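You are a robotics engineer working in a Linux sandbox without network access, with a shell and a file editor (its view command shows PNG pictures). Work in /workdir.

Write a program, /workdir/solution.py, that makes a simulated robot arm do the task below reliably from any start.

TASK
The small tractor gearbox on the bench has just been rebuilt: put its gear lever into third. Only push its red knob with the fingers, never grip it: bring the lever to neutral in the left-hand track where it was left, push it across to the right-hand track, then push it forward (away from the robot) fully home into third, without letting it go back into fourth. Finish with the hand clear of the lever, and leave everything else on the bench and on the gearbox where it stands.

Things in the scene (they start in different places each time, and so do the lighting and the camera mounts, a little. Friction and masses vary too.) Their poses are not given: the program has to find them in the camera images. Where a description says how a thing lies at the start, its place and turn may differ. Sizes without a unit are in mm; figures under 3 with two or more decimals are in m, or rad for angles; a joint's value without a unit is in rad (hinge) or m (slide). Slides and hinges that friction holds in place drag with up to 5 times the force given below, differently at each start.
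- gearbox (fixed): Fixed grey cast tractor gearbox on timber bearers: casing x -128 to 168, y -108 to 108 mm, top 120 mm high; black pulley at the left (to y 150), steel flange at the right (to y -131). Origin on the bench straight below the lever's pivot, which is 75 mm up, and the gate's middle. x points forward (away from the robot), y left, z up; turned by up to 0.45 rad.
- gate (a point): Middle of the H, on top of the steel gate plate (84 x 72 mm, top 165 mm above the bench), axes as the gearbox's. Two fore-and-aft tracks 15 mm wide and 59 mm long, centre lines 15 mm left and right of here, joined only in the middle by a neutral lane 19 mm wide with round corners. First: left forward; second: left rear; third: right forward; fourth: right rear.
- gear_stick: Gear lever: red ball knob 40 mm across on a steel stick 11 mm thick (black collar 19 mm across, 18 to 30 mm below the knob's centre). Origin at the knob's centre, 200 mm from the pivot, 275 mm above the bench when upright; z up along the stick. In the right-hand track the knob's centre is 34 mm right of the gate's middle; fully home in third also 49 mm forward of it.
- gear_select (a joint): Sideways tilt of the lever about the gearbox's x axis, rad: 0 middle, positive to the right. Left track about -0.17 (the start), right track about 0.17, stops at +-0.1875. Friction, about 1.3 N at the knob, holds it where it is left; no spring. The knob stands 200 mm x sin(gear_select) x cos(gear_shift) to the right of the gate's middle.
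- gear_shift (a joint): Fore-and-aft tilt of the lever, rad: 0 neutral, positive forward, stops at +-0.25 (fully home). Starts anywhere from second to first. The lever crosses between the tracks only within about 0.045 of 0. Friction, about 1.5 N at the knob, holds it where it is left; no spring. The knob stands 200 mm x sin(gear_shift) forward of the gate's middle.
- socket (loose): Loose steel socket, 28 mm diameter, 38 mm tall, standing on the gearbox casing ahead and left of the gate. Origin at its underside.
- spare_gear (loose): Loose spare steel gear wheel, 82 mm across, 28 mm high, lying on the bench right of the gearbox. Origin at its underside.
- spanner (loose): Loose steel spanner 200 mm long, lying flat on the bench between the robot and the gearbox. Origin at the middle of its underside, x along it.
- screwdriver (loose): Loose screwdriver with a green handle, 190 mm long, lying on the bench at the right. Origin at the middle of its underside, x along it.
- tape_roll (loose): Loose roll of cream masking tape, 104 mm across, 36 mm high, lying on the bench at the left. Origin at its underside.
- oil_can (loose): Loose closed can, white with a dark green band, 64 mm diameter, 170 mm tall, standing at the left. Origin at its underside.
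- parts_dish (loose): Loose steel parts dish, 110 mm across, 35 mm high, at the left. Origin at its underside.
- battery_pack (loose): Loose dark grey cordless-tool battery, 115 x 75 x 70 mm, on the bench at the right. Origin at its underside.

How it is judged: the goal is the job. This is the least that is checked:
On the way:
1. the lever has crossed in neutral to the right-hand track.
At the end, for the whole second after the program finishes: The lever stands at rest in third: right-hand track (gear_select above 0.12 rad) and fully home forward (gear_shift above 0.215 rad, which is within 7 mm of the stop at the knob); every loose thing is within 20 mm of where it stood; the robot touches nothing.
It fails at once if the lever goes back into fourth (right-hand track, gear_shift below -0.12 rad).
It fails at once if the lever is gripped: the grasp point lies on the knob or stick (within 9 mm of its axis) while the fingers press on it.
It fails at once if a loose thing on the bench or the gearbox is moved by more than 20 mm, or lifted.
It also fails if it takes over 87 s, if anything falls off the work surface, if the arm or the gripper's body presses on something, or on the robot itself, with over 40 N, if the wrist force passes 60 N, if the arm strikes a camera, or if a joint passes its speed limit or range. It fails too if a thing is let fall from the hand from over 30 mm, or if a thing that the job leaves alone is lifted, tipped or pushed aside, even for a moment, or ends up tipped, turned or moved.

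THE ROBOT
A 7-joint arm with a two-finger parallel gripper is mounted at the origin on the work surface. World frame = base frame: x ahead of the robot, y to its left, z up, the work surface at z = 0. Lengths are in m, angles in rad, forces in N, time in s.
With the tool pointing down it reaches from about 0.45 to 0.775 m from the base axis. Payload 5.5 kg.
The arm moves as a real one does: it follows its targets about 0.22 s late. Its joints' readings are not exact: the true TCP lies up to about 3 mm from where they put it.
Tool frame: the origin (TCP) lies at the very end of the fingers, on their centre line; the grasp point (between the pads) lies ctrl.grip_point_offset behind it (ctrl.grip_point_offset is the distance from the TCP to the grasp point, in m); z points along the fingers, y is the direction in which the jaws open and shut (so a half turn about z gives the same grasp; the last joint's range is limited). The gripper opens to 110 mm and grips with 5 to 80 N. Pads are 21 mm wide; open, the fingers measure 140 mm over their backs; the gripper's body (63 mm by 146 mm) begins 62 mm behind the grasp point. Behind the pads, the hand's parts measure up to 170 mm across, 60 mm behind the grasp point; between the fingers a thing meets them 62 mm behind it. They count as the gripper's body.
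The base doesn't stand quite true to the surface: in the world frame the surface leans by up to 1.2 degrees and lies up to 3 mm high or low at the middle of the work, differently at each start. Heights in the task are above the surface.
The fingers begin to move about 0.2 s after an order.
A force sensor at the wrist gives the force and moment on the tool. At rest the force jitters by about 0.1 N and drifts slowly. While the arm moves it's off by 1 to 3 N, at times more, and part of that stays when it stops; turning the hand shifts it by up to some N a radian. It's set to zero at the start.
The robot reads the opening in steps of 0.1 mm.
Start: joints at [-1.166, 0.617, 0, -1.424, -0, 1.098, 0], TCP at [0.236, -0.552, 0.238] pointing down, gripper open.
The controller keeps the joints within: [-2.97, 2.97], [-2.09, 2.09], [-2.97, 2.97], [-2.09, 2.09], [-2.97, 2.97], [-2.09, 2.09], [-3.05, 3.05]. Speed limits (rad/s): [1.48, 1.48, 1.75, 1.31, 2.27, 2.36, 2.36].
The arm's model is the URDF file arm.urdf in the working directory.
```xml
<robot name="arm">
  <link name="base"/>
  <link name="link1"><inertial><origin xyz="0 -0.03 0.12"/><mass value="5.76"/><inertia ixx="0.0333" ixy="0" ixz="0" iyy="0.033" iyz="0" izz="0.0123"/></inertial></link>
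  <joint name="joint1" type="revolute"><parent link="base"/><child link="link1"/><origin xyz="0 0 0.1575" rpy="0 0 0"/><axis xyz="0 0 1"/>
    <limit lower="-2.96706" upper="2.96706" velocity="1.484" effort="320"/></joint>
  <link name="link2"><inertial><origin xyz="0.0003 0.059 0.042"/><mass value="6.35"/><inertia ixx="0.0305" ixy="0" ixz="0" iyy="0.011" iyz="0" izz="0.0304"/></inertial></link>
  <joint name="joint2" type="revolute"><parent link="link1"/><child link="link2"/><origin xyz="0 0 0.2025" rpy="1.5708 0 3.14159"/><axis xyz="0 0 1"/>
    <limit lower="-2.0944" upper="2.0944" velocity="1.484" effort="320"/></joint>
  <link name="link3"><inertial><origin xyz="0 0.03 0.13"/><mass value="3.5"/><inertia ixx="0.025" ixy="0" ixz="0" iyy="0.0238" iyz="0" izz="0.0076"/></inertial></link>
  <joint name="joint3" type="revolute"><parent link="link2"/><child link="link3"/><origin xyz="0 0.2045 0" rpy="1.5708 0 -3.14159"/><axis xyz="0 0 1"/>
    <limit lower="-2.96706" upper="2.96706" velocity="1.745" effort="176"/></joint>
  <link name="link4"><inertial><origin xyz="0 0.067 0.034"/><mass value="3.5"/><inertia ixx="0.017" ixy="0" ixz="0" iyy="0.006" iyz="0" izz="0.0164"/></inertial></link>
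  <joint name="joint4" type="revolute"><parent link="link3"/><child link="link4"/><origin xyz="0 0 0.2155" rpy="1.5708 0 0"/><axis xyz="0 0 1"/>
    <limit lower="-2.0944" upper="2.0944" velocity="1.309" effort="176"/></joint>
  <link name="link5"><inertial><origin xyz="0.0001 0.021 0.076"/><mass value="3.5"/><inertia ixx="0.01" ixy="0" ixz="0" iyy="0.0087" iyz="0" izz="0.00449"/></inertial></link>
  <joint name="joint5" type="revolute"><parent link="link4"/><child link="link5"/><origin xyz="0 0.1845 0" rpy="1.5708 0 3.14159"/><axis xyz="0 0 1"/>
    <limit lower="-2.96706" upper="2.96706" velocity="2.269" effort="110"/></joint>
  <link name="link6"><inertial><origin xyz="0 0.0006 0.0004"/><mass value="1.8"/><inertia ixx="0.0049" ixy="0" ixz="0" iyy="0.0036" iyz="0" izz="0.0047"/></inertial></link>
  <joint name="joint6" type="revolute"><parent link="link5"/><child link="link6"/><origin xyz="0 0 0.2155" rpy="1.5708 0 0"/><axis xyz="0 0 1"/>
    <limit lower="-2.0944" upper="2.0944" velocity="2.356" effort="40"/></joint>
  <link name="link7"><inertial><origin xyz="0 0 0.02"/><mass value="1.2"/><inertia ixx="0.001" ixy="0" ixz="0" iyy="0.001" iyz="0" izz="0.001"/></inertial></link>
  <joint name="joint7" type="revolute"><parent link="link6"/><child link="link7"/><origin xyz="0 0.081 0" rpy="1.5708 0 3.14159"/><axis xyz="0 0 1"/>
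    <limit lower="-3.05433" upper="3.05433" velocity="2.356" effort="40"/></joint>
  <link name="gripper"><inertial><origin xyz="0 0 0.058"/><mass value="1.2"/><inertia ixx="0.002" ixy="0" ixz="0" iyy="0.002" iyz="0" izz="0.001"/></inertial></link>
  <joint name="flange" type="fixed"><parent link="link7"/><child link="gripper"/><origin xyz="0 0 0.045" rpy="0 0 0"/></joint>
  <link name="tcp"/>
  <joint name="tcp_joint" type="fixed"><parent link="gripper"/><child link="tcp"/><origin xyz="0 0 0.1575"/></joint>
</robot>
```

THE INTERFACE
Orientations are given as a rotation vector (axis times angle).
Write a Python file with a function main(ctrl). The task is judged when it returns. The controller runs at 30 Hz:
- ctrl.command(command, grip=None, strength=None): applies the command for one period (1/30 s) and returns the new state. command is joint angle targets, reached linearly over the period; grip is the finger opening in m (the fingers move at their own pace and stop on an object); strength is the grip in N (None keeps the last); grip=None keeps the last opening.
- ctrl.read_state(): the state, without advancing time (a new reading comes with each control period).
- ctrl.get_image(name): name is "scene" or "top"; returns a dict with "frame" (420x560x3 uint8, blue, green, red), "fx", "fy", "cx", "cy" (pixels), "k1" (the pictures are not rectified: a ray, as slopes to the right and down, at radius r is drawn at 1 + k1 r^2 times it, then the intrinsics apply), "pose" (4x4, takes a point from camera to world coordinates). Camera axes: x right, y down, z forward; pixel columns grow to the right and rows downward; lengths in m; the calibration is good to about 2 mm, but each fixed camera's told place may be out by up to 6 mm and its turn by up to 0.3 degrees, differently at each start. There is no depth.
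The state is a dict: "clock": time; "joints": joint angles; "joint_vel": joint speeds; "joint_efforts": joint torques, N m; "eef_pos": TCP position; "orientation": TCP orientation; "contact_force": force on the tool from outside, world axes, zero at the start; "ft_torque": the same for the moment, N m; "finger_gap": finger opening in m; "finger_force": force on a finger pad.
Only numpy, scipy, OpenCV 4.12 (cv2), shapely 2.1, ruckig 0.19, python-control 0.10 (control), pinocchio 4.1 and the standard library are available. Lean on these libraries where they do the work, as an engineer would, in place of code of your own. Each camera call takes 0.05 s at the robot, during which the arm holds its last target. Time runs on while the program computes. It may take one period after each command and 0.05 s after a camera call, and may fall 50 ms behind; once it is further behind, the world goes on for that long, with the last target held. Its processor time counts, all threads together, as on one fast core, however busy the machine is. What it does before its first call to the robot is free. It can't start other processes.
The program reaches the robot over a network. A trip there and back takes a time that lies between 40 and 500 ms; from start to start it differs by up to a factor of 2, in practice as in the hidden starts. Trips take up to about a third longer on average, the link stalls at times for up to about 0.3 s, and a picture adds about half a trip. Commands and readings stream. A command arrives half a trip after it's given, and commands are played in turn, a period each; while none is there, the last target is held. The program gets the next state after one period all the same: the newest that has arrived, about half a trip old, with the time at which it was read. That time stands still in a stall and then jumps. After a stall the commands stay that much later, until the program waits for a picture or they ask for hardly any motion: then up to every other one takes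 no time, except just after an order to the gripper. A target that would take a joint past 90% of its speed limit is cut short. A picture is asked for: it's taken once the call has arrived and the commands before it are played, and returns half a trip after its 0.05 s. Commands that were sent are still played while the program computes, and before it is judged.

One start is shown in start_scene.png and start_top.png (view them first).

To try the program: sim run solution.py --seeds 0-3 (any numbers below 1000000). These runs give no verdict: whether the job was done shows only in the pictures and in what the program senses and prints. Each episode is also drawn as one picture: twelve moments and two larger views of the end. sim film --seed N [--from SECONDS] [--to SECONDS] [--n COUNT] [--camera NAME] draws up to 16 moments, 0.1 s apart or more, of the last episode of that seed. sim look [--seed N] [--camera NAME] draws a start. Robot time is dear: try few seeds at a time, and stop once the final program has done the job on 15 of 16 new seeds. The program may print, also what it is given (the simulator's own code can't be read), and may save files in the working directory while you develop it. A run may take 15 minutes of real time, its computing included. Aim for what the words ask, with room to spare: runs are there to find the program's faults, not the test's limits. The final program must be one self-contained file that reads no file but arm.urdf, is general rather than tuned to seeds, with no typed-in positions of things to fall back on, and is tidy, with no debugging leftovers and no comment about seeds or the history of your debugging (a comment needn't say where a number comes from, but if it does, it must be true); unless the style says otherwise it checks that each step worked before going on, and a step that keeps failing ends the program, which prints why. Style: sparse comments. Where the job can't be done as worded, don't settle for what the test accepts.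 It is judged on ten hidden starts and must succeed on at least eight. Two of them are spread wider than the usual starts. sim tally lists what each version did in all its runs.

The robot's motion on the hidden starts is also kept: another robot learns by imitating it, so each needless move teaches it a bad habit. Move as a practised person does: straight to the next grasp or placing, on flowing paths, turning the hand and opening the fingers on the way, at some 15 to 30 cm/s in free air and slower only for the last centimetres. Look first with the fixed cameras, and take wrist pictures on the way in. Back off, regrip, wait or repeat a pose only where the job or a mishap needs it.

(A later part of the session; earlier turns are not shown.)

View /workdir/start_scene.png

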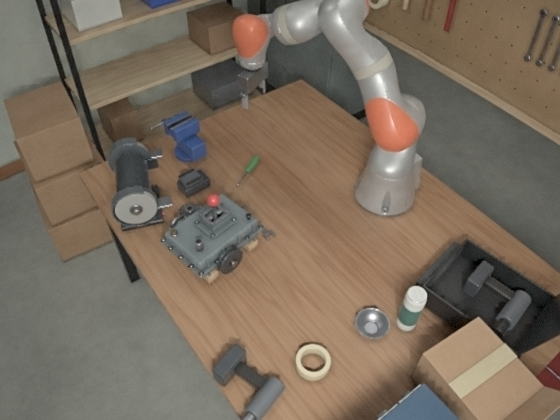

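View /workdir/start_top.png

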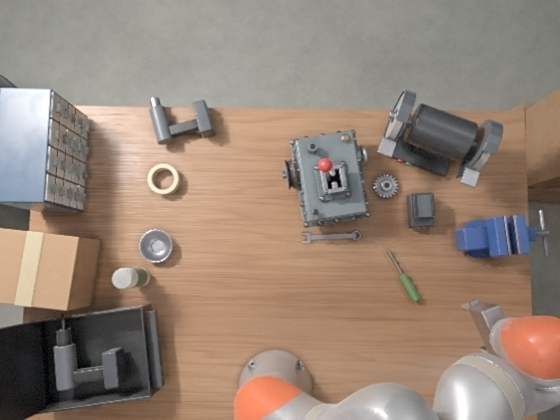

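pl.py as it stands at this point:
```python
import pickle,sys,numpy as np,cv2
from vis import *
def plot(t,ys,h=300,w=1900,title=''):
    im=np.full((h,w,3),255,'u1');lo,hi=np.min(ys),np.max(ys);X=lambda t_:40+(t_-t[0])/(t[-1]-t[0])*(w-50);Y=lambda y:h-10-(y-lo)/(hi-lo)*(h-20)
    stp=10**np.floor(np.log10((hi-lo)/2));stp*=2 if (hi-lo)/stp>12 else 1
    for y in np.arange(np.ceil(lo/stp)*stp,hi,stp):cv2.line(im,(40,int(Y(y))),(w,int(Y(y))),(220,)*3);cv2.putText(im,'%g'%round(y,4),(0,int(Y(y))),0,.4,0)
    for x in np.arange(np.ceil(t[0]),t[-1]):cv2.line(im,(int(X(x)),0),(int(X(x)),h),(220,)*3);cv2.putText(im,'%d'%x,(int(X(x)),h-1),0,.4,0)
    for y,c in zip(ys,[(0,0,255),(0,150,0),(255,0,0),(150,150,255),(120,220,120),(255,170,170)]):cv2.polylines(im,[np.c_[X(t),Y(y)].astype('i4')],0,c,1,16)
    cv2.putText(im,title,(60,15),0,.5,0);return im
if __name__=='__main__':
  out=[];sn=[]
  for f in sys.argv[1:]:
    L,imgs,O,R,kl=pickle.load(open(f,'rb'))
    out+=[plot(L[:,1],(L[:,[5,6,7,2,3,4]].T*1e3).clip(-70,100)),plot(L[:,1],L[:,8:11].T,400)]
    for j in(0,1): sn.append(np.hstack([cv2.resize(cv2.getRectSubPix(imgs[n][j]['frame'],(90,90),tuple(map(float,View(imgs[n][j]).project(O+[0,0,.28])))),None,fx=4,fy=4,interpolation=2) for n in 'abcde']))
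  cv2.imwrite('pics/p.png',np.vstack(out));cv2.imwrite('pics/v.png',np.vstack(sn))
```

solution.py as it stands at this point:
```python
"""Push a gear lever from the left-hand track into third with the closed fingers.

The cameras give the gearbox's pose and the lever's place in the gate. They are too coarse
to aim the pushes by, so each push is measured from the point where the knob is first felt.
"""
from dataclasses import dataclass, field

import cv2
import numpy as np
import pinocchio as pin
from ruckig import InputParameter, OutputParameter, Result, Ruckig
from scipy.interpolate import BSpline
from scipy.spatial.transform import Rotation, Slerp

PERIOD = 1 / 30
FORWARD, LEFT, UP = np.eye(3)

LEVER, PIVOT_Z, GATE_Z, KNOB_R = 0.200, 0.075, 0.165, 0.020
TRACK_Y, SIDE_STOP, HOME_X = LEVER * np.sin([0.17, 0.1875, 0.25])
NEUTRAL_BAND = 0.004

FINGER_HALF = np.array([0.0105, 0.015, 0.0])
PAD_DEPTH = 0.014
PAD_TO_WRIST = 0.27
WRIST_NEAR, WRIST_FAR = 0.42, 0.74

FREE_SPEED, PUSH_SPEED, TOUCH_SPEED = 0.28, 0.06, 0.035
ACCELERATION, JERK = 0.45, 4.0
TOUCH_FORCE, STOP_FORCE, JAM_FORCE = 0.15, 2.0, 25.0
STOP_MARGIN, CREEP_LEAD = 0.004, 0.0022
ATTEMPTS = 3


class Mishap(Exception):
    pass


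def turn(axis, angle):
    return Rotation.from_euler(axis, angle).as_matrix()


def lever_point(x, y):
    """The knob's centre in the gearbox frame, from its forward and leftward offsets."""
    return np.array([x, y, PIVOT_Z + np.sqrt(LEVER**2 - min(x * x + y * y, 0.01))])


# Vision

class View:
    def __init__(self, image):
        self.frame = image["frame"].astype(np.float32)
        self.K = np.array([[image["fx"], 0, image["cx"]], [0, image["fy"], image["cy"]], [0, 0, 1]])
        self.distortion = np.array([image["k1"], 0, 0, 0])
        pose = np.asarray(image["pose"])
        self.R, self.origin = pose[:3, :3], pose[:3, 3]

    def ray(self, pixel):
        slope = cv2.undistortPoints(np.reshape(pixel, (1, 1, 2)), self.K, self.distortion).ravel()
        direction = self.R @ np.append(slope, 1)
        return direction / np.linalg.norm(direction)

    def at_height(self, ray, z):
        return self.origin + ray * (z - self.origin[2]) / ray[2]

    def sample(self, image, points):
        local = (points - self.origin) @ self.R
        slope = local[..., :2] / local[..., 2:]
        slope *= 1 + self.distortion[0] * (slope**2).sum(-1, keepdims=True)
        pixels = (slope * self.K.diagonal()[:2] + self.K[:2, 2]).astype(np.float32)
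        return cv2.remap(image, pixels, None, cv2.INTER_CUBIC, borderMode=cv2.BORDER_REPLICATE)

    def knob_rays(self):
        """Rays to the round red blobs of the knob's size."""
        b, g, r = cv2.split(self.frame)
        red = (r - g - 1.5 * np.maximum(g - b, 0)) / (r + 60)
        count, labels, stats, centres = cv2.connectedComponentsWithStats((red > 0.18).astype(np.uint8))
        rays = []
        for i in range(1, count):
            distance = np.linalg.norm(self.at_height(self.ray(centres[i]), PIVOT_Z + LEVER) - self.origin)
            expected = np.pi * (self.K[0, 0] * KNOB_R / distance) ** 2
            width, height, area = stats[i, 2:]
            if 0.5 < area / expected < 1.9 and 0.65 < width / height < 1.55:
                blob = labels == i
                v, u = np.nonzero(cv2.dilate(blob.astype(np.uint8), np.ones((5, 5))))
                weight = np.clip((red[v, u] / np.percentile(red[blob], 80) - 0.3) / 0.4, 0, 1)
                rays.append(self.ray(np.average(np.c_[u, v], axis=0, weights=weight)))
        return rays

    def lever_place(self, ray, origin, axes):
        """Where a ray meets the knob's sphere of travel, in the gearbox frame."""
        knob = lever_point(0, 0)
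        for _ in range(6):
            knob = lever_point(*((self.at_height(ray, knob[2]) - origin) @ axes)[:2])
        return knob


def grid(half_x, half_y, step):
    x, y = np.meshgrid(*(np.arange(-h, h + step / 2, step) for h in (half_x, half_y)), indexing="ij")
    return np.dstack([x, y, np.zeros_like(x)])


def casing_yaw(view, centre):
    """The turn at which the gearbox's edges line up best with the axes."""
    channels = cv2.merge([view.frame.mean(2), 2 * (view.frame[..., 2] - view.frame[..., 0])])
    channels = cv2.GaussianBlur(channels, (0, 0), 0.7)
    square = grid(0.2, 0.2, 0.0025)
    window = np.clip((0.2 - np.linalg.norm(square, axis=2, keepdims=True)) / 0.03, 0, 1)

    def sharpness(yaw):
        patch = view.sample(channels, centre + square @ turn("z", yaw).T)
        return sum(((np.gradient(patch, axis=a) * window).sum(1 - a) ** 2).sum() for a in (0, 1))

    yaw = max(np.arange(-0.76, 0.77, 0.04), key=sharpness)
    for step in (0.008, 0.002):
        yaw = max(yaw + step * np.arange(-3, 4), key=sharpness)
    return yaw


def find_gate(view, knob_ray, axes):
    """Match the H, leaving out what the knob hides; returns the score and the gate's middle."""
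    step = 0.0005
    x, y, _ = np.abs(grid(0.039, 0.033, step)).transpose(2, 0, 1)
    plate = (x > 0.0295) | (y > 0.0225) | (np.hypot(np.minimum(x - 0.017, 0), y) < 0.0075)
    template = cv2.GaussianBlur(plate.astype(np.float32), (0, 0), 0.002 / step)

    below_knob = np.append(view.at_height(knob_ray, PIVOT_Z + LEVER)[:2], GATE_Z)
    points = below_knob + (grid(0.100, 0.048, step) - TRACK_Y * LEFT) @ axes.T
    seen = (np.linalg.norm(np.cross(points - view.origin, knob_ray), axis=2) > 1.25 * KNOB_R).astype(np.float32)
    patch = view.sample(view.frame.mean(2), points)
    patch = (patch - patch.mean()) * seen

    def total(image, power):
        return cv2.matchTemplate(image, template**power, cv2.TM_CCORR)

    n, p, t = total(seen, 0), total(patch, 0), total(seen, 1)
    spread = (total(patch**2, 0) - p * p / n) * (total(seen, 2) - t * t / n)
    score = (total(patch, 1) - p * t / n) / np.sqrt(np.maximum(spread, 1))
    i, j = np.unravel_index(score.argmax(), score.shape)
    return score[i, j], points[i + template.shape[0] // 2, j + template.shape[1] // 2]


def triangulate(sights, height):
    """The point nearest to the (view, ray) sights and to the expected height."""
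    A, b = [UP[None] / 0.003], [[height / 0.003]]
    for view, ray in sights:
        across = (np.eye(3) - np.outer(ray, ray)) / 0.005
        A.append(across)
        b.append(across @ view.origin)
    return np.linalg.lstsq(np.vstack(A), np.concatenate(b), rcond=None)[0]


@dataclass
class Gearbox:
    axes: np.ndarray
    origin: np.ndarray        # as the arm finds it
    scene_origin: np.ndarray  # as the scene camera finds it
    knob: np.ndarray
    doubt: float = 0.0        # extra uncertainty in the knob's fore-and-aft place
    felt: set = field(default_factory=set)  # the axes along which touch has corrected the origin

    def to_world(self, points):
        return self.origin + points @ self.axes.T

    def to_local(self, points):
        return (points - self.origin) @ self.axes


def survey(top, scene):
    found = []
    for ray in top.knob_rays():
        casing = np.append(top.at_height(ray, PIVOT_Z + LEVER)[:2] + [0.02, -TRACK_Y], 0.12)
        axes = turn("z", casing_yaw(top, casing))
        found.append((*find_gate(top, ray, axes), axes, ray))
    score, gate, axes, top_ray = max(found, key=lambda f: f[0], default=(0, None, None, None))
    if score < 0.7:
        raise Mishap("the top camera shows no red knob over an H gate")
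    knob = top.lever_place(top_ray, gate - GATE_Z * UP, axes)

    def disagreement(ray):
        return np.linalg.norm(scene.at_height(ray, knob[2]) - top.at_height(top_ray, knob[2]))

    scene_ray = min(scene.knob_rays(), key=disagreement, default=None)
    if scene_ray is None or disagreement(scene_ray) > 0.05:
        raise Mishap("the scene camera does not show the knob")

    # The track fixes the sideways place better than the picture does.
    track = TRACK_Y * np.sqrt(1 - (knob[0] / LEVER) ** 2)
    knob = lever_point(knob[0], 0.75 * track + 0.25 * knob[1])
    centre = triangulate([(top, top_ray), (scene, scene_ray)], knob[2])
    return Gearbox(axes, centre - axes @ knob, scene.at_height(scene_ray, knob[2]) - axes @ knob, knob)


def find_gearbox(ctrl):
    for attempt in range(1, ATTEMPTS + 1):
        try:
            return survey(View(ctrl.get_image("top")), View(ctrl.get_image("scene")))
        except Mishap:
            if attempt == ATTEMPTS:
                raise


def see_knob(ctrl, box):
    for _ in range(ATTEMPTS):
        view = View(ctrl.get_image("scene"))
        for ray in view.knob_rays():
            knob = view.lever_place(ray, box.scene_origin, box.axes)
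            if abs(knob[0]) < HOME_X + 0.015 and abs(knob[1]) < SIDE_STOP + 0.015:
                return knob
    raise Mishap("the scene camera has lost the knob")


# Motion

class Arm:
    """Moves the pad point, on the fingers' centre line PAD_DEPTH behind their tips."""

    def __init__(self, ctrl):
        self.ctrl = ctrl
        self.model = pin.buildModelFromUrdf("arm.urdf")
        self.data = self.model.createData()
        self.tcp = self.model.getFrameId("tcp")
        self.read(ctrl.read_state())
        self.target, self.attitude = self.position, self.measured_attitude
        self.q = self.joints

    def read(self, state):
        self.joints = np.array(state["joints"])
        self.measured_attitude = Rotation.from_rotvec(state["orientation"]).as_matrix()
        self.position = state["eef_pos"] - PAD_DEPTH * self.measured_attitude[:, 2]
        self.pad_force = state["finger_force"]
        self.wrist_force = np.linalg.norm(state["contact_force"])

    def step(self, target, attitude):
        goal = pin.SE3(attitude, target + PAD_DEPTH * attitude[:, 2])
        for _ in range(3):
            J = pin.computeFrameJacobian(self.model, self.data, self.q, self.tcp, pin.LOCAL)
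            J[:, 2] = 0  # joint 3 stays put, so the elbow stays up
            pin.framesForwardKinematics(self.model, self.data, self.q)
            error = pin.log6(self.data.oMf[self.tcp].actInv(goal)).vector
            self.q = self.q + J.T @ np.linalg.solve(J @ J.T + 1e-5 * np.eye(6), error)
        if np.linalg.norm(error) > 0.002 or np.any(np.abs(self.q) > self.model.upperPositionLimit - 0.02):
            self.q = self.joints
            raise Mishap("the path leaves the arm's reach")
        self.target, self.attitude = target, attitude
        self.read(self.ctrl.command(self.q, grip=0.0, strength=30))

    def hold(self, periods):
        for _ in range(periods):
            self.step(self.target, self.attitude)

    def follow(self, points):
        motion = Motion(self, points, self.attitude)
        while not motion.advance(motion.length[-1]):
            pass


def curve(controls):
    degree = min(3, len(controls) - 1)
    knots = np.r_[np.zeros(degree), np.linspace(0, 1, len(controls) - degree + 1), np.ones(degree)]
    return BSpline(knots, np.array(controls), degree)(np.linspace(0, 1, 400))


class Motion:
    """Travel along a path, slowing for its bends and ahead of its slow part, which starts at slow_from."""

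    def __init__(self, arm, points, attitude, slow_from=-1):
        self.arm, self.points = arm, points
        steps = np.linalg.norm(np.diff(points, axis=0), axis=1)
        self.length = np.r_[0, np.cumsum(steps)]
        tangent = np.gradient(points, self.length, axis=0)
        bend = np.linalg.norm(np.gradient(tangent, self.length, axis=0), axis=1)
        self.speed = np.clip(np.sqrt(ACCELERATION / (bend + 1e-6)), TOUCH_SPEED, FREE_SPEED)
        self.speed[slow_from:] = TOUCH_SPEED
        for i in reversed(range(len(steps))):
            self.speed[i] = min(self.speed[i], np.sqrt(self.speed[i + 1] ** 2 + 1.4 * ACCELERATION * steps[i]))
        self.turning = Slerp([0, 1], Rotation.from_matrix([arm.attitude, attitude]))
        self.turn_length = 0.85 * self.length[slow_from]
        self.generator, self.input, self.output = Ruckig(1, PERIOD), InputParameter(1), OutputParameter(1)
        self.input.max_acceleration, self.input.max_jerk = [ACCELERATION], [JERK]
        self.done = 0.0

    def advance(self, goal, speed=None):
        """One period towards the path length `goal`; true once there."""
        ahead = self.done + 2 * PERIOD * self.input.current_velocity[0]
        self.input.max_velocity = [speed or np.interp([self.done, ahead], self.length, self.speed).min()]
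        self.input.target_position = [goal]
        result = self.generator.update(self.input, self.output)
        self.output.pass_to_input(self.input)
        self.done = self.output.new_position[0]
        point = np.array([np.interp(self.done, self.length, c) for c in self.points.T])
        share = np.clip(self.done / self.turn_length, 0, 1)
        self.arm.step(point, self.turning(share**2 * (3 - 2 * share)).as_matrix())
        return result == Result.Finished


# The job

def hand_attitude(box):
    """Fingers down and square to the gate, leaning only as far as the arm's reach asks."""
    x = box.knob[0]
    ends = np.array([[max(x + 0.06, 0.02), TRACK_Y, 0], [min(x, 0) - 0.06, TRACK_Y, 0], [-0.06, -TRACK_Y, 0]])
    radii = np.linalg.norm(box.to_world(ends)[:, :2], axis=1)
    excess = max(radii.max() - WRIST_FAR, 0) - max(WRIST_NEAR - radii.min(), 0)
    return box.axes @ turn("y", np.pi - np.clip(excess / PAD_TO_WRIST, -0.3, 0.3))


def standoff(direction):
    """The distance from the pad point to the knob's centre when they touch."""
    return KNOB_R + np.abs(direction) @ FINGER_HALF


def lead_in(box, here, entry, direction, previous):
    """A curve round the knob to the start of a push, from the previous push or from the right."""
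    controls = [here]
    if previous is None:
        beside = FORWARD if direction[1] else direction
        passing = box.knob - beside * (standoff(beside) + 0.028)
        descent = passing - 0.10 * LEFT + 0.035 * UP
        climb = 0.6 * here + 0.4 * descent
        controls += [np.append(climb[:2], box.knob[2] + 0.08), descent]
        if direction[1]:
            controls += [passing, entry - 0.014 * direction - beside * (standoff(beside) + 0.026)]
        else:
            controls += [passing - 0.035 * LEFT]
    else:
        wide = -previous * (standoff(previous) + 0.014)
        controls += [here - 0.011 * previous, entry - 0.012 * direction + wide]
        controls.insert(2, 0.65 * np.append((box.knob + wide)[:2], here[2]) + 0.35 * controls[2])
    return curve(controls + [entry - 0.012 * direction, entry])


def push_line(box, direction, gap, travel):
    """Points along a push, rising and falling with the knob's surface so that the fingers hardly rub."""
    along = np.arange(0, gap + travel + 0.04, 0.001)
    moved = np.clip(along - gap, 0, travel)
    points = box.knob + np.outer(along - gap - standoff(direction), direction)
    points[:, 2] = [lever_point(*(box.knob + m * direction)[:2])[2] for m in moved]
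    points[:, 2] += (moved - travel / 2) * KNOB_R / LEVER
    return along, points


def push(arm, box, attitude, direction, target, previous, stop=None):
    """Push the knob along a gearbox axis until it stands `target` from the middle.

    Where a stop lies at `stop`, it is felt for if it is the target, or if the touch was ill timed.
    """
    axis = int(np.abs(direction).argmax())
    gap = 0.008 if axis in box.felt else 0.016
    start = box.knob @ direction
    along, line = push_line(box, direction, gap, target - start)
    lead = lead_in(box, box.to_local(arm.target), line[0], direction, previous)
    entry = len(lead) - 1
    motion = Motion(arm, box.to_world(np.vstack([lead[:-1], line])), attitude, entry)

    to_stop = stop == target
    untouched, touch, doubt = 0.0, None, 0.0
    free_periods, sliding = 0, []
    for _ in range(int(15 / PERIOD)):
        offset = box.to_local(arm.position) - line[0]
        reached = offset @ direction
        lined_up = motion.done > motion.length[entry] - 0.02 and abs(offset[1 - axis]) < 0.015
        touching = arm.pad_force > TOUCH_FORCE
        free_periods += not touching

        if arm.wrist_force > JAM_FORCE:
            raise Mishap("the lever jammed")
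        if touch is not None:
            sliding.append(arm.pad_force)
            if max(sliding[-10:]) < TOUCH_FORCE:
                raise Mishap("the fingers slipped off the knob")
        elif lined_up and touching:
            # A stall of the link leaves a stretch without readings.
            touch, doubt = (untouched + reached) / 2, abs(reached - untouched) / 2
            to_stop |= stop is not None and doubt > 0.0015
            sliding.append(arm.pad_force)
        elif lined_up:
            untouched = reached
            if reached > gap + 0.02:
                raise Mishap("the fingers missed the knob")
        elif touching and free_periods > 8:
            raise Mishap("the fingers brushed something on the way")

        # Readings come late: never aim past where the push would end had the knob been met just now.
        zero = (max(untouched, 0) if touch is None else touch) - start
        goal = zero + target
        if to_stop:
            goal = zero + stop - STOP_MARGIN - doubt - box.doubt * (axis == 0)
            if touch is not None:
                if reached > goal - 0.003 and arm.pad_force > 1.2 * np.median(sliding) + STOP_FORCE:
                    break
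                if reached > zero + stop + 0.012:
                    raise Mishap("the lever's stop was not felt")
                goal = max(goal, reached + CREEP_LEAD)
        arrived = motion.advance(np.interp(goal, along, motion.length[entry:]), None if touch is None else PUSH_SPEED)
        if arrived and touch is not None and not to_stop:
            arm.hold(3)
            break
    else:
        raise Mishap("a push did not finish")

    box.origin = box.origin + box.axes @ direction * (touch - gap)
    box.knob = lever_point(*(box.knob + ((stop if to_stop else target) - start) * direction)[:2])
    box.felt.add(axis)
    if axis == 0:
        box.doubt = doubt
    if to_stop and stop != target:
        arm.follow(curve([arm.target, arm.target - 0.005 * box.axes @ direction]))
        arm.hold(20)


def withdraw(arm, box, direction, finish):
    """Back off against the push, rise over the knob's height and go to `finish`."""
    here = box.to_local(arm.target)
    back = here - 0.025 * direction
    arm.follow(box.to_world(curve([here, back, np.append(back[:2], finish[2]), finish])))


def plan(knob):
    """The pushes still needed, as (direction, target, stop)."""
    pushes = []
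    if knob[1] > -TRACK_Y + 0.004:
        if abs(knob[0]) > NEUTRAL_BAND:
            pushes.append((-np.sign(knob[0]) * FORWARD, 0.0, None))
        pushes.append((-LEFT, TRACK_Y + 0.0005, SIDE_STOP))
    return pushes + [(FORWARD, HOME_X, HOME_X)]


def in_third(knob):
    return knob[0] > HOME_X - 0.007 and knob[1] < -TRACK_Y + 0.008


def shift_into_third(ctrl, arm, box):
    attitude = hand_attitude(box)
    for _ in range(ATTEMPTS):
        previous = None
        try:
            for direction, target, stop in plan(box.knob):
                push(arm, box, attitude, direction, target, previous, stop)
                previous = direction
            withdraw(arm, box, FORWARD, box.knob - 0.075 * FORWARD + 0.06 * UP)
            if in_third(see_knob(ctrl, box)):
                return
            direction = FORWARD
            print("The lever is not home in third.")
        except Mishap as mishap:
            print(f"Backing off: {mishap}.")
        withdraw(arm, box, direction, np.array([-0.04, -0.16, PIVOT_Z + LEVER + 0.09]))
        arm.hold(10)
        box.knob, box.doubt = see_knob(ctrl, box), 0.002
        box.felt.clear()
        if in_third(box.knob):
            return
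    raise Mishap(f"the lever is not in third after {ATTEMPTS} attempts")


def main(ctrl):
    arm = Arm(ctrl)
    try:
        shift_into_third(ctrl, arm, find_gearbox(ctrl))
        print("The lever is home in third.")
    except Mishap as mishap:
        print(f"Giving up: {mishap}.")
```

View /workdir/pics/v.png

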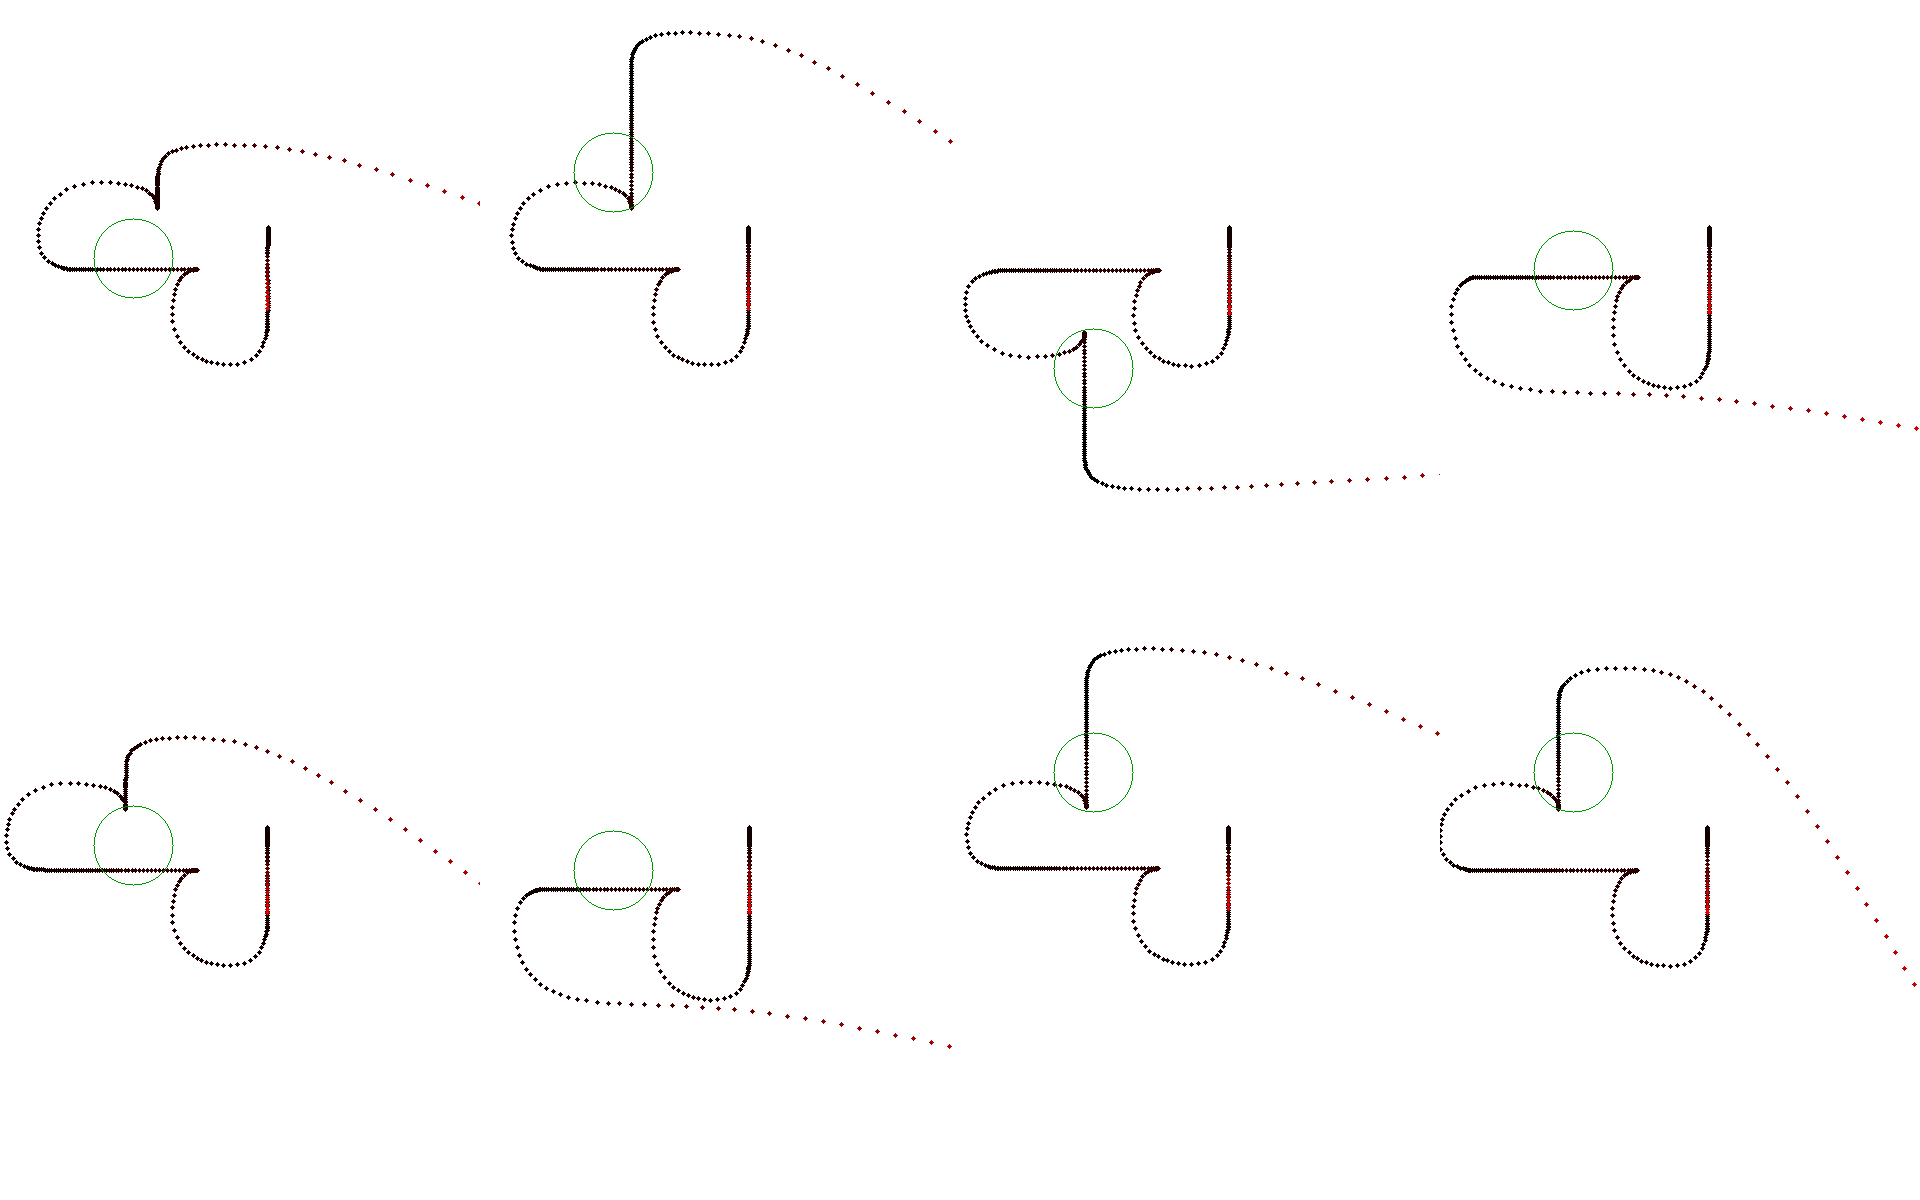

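```bash
cd /workdir; python3 - <<'E'
s=open('solution.py').read()
s=s.replace('''        climb = 0.6 * here + 0.4 * descent
        controls += [np.append(climb[:2], box.knob[2] + 0.08), descent]
''','''        climb = box.to_world(0.5 * (here + descent))[:2]
        climb *= max(1, SWING_RADIUS / np.linalg.norm(climb))
        controls += [box.to_local(np.append(climb, box.knob[2] + 0.08)), descent]
''').replace("WRIST_NEAR, WRIST_FAR = 0.42, 0.74\n","WRIST_NEAR, WRIST_FAR = 0.42, 0.74\nSWING_RADIUS = 0.48\n")
open('solution.py','w').write(s)
E
python3 fake.py 150 | awk '/Back/||/reach/{print} {n++} END{print n}'
cat > wrap.txt <<'E'

import pickle,glob
_log=[];_B=[]
_push,_see,_main,_read,_survey=push,see_knob,main,Arm.read,survey
def survey(t,s):
    b=_survey(t,s);_B[:]=[b.origin.copy(),b.axes]
    print('origin',b.origin.round(3),'yaw %.2f'%np.arctan2(b.axes[1,0],b.axes[0,0]),'knob',(b.knob*1e3).round(1),'scene-fused',((b.scene_origin-b.origin)@b.axes*1e3).round(1));return b
def read(self,s):
    _read(self,s)
    if _B:_log.append(np.r_[s['clock'],(self.target-_B[0])@_B[1],(self.position-_B[0])@_B[1],s['contact_force']@_B[1],s['finger_force']])
Arm.read=read
def push(arm,box,att,d,*a):
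    o=box.origin.copy();_push(arm,box,att,d,*a)
    print(' push',d[:2],'shift',((box.origin-o)@box.axes*1e3).round(1)[:2],'doubt %.1f'%(box.doubt*1e3),'knob by hand %.1f'%((box.to_local(arm.position)@d+standoff(d))*1e3),'pad %.1f'%arm.pad_force,'t %.1f'%_log[-1][0])
def see_knob(c,b):
    k=_see(c,b);print(' seen',(k*1e3).round(1));return k
def main(ctrl):
    try:_main(ctrl)
    finally:pickle.dump(np.array(_log),open('data/r%02d.pkl'%len(glob.glob('data/r*')),'wb'))
E
cat > p2.py <<'E'
import sys,pickle,numpy as np,cv2
from pl import plot
o=[]
for f in sys.argv[1:]:
    L=pickle.load(open(f,'rb'));o+=[plot(L[:,0],(L[:,[4,5,6,1,2,3]].T*1e3-np.array([0,0,270,0,0,270])[:,None]).clip(-100,110),250),plot(L[:,0],L[:,7:11].T,250)]
cv2.imwrite('pics/p.png',np.vstack(o))
E
cat solution.py wrap.txt > dev.py; sim run dev.py --seeds 0-2; python3 p2.py data/r0[0-2].pkl
```

View /workdir/pics/p.png

```text
Backing off: the path leaves the arm's reach.
[0.44 0.18 0.  ] -0.049 3 t 2.6 v 0.52 pen 0.0 cross None [-49.   33.5] 1.42 2.07 the path leaves the arm's reach
Backing off: the lever jammed.
Backing off: the fingers missed the knob.
Backing off: the fingers missed the knob.
Backing off: the path leaves the arm's reach.
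[0.69 0.01 0.  ] 0.0 19 t 11.9 v 4.81 pen 0.0 cross 3.4 [ 37.7 -25.2] 0.02 1.56 the path leaves the arm's reach
Backing off: the path leaves the arm's reach.
[0.44 0.15 0.  ] -0.049 1 t 2.6 v 0.52 pen 0.0 cross None [-49.   33.5] 1.42 2.07 the path leaves the arm's reach
156
seed 0: ran (39.06 s, 0.19 s of it while the program computed)
  peaks (forces smoothed over 0.04 s; joint_speed as a share of its limit): {'wrist_N': 16.07, 'joint_speed': 0.44}
  printed:
    origin [0.534 0.042 0.002] yaw -0.44 knob [ 41.3  32.7 268. ] scene-fused [-7.3 -8.  -1.8]
     push [-1. -0.] shift [ 2.9 -0. ] doubt 0.4 knob by hand -17.8 pad 2.3 t 6.2
     push [-0. -1.] shift [-0.  -2.2] doubt 0.4 knob by hand 14.7 pad 2.5 t 9.6
     push [1. 0.] shift [3.1 0. ] doubt 0.5 knob by hand 55.3 pad 4.9 t 17.3
     seen [ 53.6 -25.6 266. ]
    The lever is not home in third.
     seen [ 53.6 -25.6 266. ]
     push [-1. -0.] shift [0. 0.] doubt 4.1 knob by hand -27.6 pad 2.7 t 25.0
     push [-0. -1.] shift [ 0.  -3.7] doubt 4.1 knob by hand 26.8 pad 0.7 t 28.4
     push [1. 0.] shift [ 5. -0.] doubt 1.0 knob by hand 49.9 pad 4.5 t 36.0
     seen [ 53.5 -29.5 265.4]
    The lever is home in third.
seed 1: ran (24.13 s, 0.17 s of it while the program computed)
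  peaks (forces smoothed over 0.04 s; joint_speed as a share of its limit): {'wrist_N': 10.79, 'joint_speed': 0.43}
  printed:
    origin [ 0.497  0.187 -0.   ] yaw 0.40 knob [ -6.1  33.7 272. ] scene-fused [ 4.3 -3.5  0.4]
     push [1. 0.] shift [-5.4 -0. ] doubt 0.2 knob by hand -4.5 pad 1.0 t 6.8
     push [-0. -1.] shift [ 0.  -6.7] doubt 0.2 knob by hand 12.5 pad 1.1 t 10.4
    Backing off: the lever's stop was not felt.
     seen [ 52.5 -30.  265.6]
    The lever is home in third.
seed 2: ran (37.71 s, 0.1 s of it while the program computed)
  peaks (forces smoothed over 0.04 s; joint_speed as a share of its limit): {'wrist_N': 15.75, 'joint_speed': 0.51}
  printed:
    origin [ 0.576 -0.08  -0.001] yaw -0.37 knob [ 21.7  33.  271.1] scene-fused [-4.4  6.3  0.6]
     push [-1. -0.] shift [-2.1 -0. ] doubt 0.5 knob by hand -10.3 pad 2.4 t 5.5
     push [-0. -1.] shift [-0.  -8.6] doubt 0.5 knob by hand 16.3 pad 1.2 t 9.1
     push [1. 0.] shift [ 3.9 -0. ] doubt 1.0 knob by hand 54.2 pad 4.8 t 16.4
     seen [ 51.9 -25.6 266.4]
    The lever is not home in third.
     seen [ 52.  -25.7 266.4]
     push [-1. -0.] shift [-3.9 -0. ] doubt 0.7 knob by hand -18.2 pad 2.9 t 24.1
     push [-0. -1.] shift [ 0.  -6.5] doubt 0.7 knob by hand 28.9 pad 1.1 t 27.6
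     push [1. 0.] shift [ 5.2 -0. ] doubt 0.5 knob by hand 53.3 pad 5.0 t 34.8
     seen [ 52.3 -32.9 265.2]
    The lever is home in third.
seed 0 drawn, picture: /workdir/pics/film_13_0.png
seed 1 drawn, picture: /workdir/pics/film_13_1.png
seed 2 drawn, picture: /workdir/pics/film_13_2.png
3 run
```

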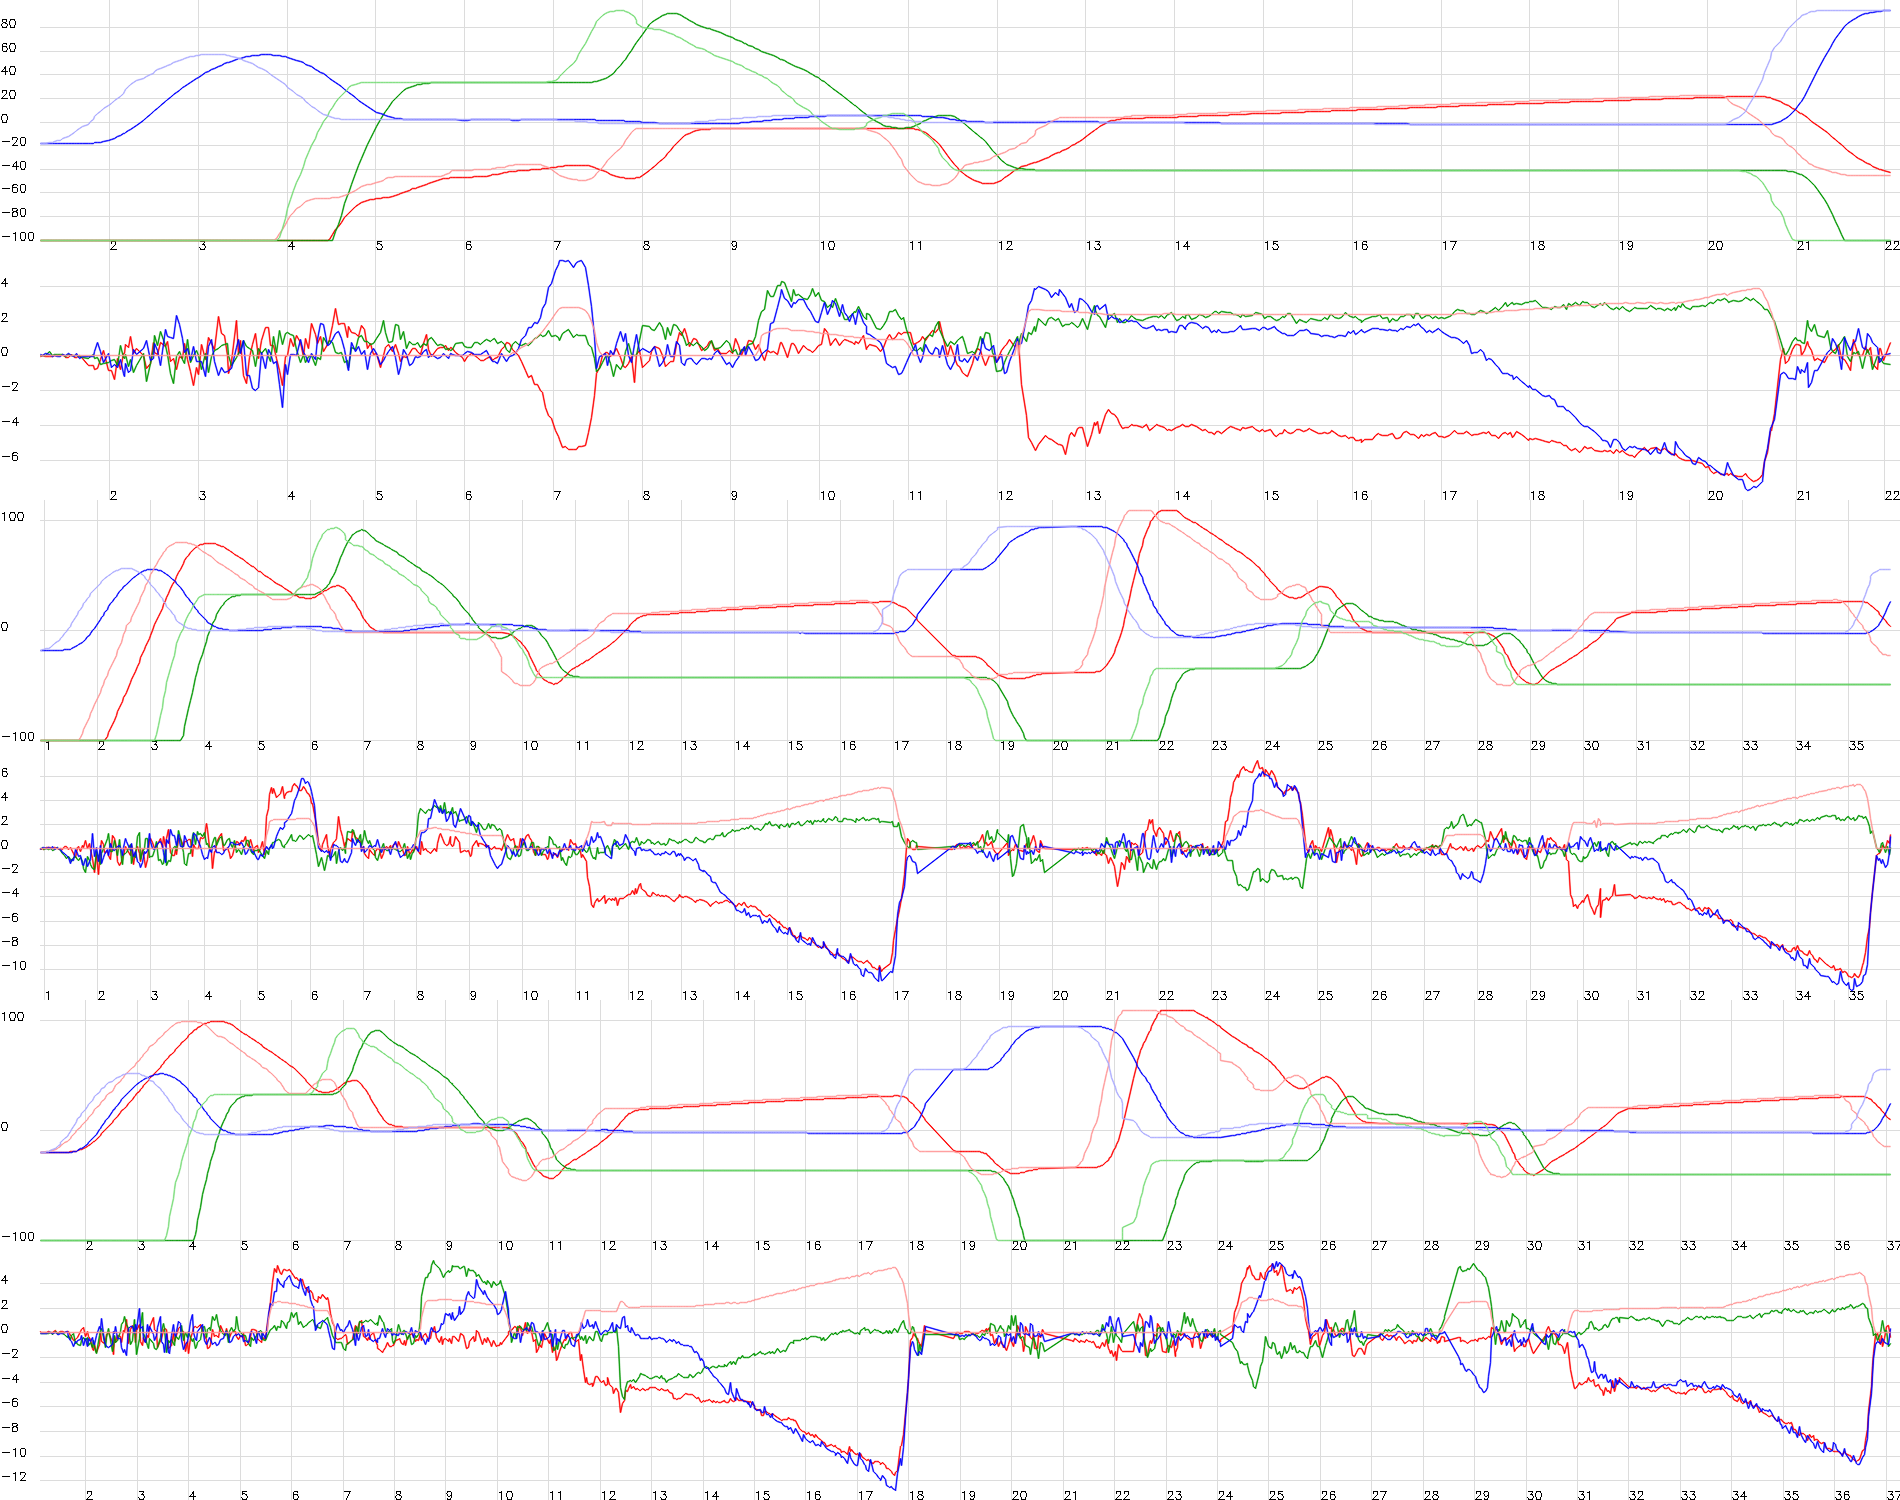

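```bash
cd /workdir; cat > fk.py <<'E'
import pickle,numpy as np,sys
np.set_printoptions(suppress=True,linewidth=220,precision=2)
for f in sys.argv[1:]:
    L=pickle.load(open(f,'rb'));on=L[:,10]>0.01;idx=np.flatnonzero(np.diff(on.astype(int)))+1
    for a,b in zip(idx[::2],idx[1::2]):
        ax=np.abs(L[a:b,7:9].mean(0)).argmax();sg=-np.sign(L[a:b,7+ax].mean());u=sg*L[a-1:b+1,4+ax]*1e3;u-=u[1];F=L[a-1:b+1,10];m=u.argmax()
        print(f,ax,sg,'max %.1f release %.1f'%(u[m],u[m]-u[-2]),'Fend %.2f'%F[m]);
        print('   load ',np.interp([-1,0,1,2,3,4,5,6,8,12,20],np.maximum.accumulate(u[:m+1]),F[:m+1]),' last',np.interp(u[m]-np.array([16,12,10,8,6,4,2,0]),np.maximum.accumulate(u[:m+1]),F[:m+1]))
        print('   unload',np.interp([0,1,2,3,4,5,6,7,8,10],np.maximum.accumulate(u[m]-u[m:]),F[m:]))
E
python3 fk.py data/r0[0-2].pkl; python3 -c "
import pickle,numpy as np
np.set_printoptions(suppress=True,linewidth=200,precision=2)
L=pickle.load(open('data/e00.pkl','rb'))[0];L[:,2:8]*=1e3
print(L[(L[:,1]>22.1)&(L[:,1]<23)][:,[1,5,6,8,9,10,15]])"; sim film --seed 2 --from 10.5 --to 17 --n 8 --camera scene
```

```text
data/r00.pkl 0 1.0 max 5.4 release 3.9 Fend 2.76
   load  [0.   0.17 0.67 1.32 1.97 2.62 2.78 2.76 2.76 2.76 2.76]  last [0.   0.   0.   0.   0.   0.95 2.23 2.76]
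   unload [2.76 2.04 1.37 0.72 0.24 0.   0.   0.   0.   0.  ]
data/r00.pkl 1 -1.0 max 66.5 release 1.0 Fend 0.96
   load  [0.09 0.3  1.06 1.3  1.37 1.43 1.48 1.53 1.57 1.49 1.41]  last [1.05 1.01 0.99 0.97 0.95 0.94 0.95 0.96]
   unload [0.96 0.4  0.01 0.01 0.01 0.01 0.01 0.01 0.01 0.01]
data/r00.pkl 0 1.0 max 61.9 release 4.6 Fend 3.89
   load  [0.29 0.82 0.32 1.2  1.9  2.54 2.69 2.69 2.66 2.61 2.55]  last [2.4  2.38 2.37 2.45 2.7  3.   3.01 3.89]
   unload [3.89 3.02 2.23 1.51 0.81 0.26 0.   0.   0.   0.  ]
data/r01.pkl 0 -1.0 max 21.3 release 3.3 Fend 2.49
   load  [0.01 0.07 0.99 1.6  2.18 2.34 2.38 2.39 2.42 2.44 2.51]  last [2.38 2.42 2.44 2.44 2.45 2.46 2.48 2.49]
   unload [2.49 1.79 1.12 0.49 0.15 0.   0.   0.   0.   0.  ]
data/r01.pkl 1 -1.0 max 65.8 release 1.8 Fend 1.13
   load  [0.26 0.88 1.07 1.33 1.49 1.52 1.57 1.61 1.68 1.78 1.6 ]  last [1.2  1.15 1.12 1.1  1.08 1.08 1.1  1.13]
   unload [1.13 0.56 0.07 0.02 0.   0.   0.   0.   0.   0.  ]
data/r01.pkl 0 1.0 max 53.9 release 6.2 Fend 5.12
   load  [0.39 0.81 1.15 1.66 2.22 2.2  2.19 2.18 2.17 2.   2.13]  last [2.02 2.05 2.08 2.28 2.52 3.33 4.25 5.12]
   unload [5.12 4.16 3.42 2.61 1.78 1.07 0.35 0.02 0.   0.  ]
data/r01.pkl 0 -1.0 max 51.5 release 3.1 Fend 2.47
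   load  [0.   0.03 0.77 1.24 1.58 1.93 2.26 2.6  2.9  3.1  3.12]  last [2.93 2.77 2.7  2.65 2.6  2.55 2.51 2.47]
   unload [2.47 1.82 1.17 0.51 0.07 0.   0.   0.   0.   0.  ]
data/r01.pkl 1 -1.0 max 8.4 release 1.3 Fend 1.17
   load  [0.   0.08 0.62 1.1  1.13 1.17 1.18 1.18 1.17 1.17 1.17]  last [0.   0.   0.   0.21 1.11 1.18 1.17 1.17]
   unload [1.17 0.54 0.07 0.   0.   0.   0.   0.   0.   0.  ]
data/r01.pkl 0 1.0 max 54.6 release 4.7 Fend 5.35
   load  [0.05 0.13 0.66 1.36 1.93 2.19 2.18 2.18 2.16 2.14 2.15]  last [2.03 2.07 2.13 2.37 2.72 3.56 4.48 5.35]
   unload [5.35 4.5  3.66 2.84 2.08 1.42 0.95 0.48 0.01 0.  ]
data/r02.pkl 0 -1.0 max 39.8 release 3.2 Fend 1.82
   load  [0.   0.23 1.03 1.71 2.32 2.44 2.48 2.5  2.52 2.47 2.33]  last [2.25 2.16 2.11 2.06 2.01 1.96 1.84 1.82]
   unload [1.82 1.22 0.66 0.19 0.03 0.   0.   0.   0.   0.  ]
data/r02.pkl 1 -1.0 max 65.2 release 3.6 Fend 2.32
   load  [0.09 0.32 1.23 1.82 2.39 2.57 2.64 2.65 2.67 2.68 2.7 ]  last [2.48 2.43 2.4  2.37 2.35 2.33 2.32 2.32]
   unload [2.32 1.71 1.15 0.61 0.2  0.   0.   0.   0.   0.  ]
data/r02.pkl 0 1.0 max 55.6 release 5.7 Fend 5.32
   load  [0.   0.5  0.8  1.32 1.84 1.84 1.83 1.83 1.81 1.79 1.76]  last [2.09 2.12 2.14 2.4  2.73 3.53 4.4  5.32]
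   unload [5.32 3.86 3.01 2.22 1.48 0.78 0.24 0.04 0.   0.  ]
data/r02.pkl 0 -1.0 max 47.8 release 2.4 Fend 2.14
   load  [0.52 0.59 0.89 1.25 1.6  1.94 2.29 2.53 2.68 2.86 2.64]  last [2.57 2.45 2.39 2.35 2.29 2.24 2.22 2.14]
   unload [2.14 1.5  0.85 0.24 0.01 0.01 0.01 0.01 0.01 0.01]
data/r02.pkl 1 -1.0 max 8.0 release 1.9 Fend 2.59
   load  [0.   0.24 0.61 1.08 1.54 1.99 2.45 2.49 2.59 2.59 2.59]  last [0.   0.   0.   0.15 1.07 1.98 2.49 2.59]
   unload [2.59 1.92 1.25 0.74 0.22 0.   0.   0.   0.   0.  ]
data/r02.pkl 0 1.0 max 49.7 release 5.4 Fend 4.88
   load  [0.55 1.09 1.6  1.8  1.8  1.79 1.78 1.78 1.77 1.78 1.84]  last [1.94 1.99 2.03 2.05 2.24 3.1  3.97 4.88]
   unload [4.88 3.99 3.14 2.37 1.63 0.89 0.35 0.   0.   0.  ]
[[ 22.12 -28.64 -32.98  -0.21  -0.44  -0.66   0.  ]
 [ 22.16 -27.37 -32.98  -0.6   -0.24  -0.16   0.  ]
 [ 22.19 -26.1  -32.98  -1.24   0.55   0.74   1.01]
 [ 22.21 -25.48 -32.98  -2.74   0.56   2.22   1.01]
 [ 22.24 -24.24 -32.98  -3.76  -0.38   3.69   1.73]
 [ 22.3  -22.06 -32.97  -5.49  -1.1    5.19   2.69]
 [ 22.33 -20.77 -32.96  -5.42  -0.91   5.45   2.67]
 [ 22.37 -19.46 -32.95  -5.36  -1.13   5.36   2.64]
 [ 22.4  -18.13 -32.95  -4.88  -0.61   5.13   2.62]
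 [ 22.43 -16.8  -32.95  -4.86  -0.71   5.37   2.6 ]
 [ 22.47 -15.47 -32.95  -5.21  -1.04   4.49   2.58]
 [ 22.48 -14.81 -32.96  -5.01  -1.4    5.     2.57]
 [ 22.48 -14.81 -32.96  -5.01  -1.4    5.     2.57]
 [ 22.51 -13.81 -32.96  -5.43  -0.75   4.94   2.55]
 [ 22.54 -12.47 -32.96  -5.41  -0.84   5.07   2.53]
 [ 22.63  -8.85 -32.99  -9.83  -4.3    7.06   5.25]
 [ 22.67  -7.83 -33.25 -16.63 -10.51  10.26   8.36]
 [ 22.69  -7.08 -33.49 -20.07 -14.1   12.    10.23]
 [ 22.73  -6.04 -33.82 -24.51 -19.73  14.32  12.41]
 [ 22.76  -4.96 -34.17 -28.28 -24.67  15.88  14.14]
 [ 22.79  -3.81 -34.49 -24.46 -22.38   8.33  12.57]
 [ 22.82  -2.5  -34.52 -23.28 -21.26   4.85  11.44]
 [ 22.83  -2.18 -34.52 -21.48 -19.94   3.59  10.87]
 [ 22.85  -1.53 -34.48 -20.2  -17.88   1.47   9.96]
 [ 22.88  -0.26 -34.32 -16.58 -14.24  -0.53   8.12]
 [ 22.96   1.9  -34.07 -13.88 -12.69  -2.     6.53]
 [ 22.98   2.44 -34.   -12.64 -11.4   -2.45   5.84]]
picture: /workdir/pics/part_0_2.png
```

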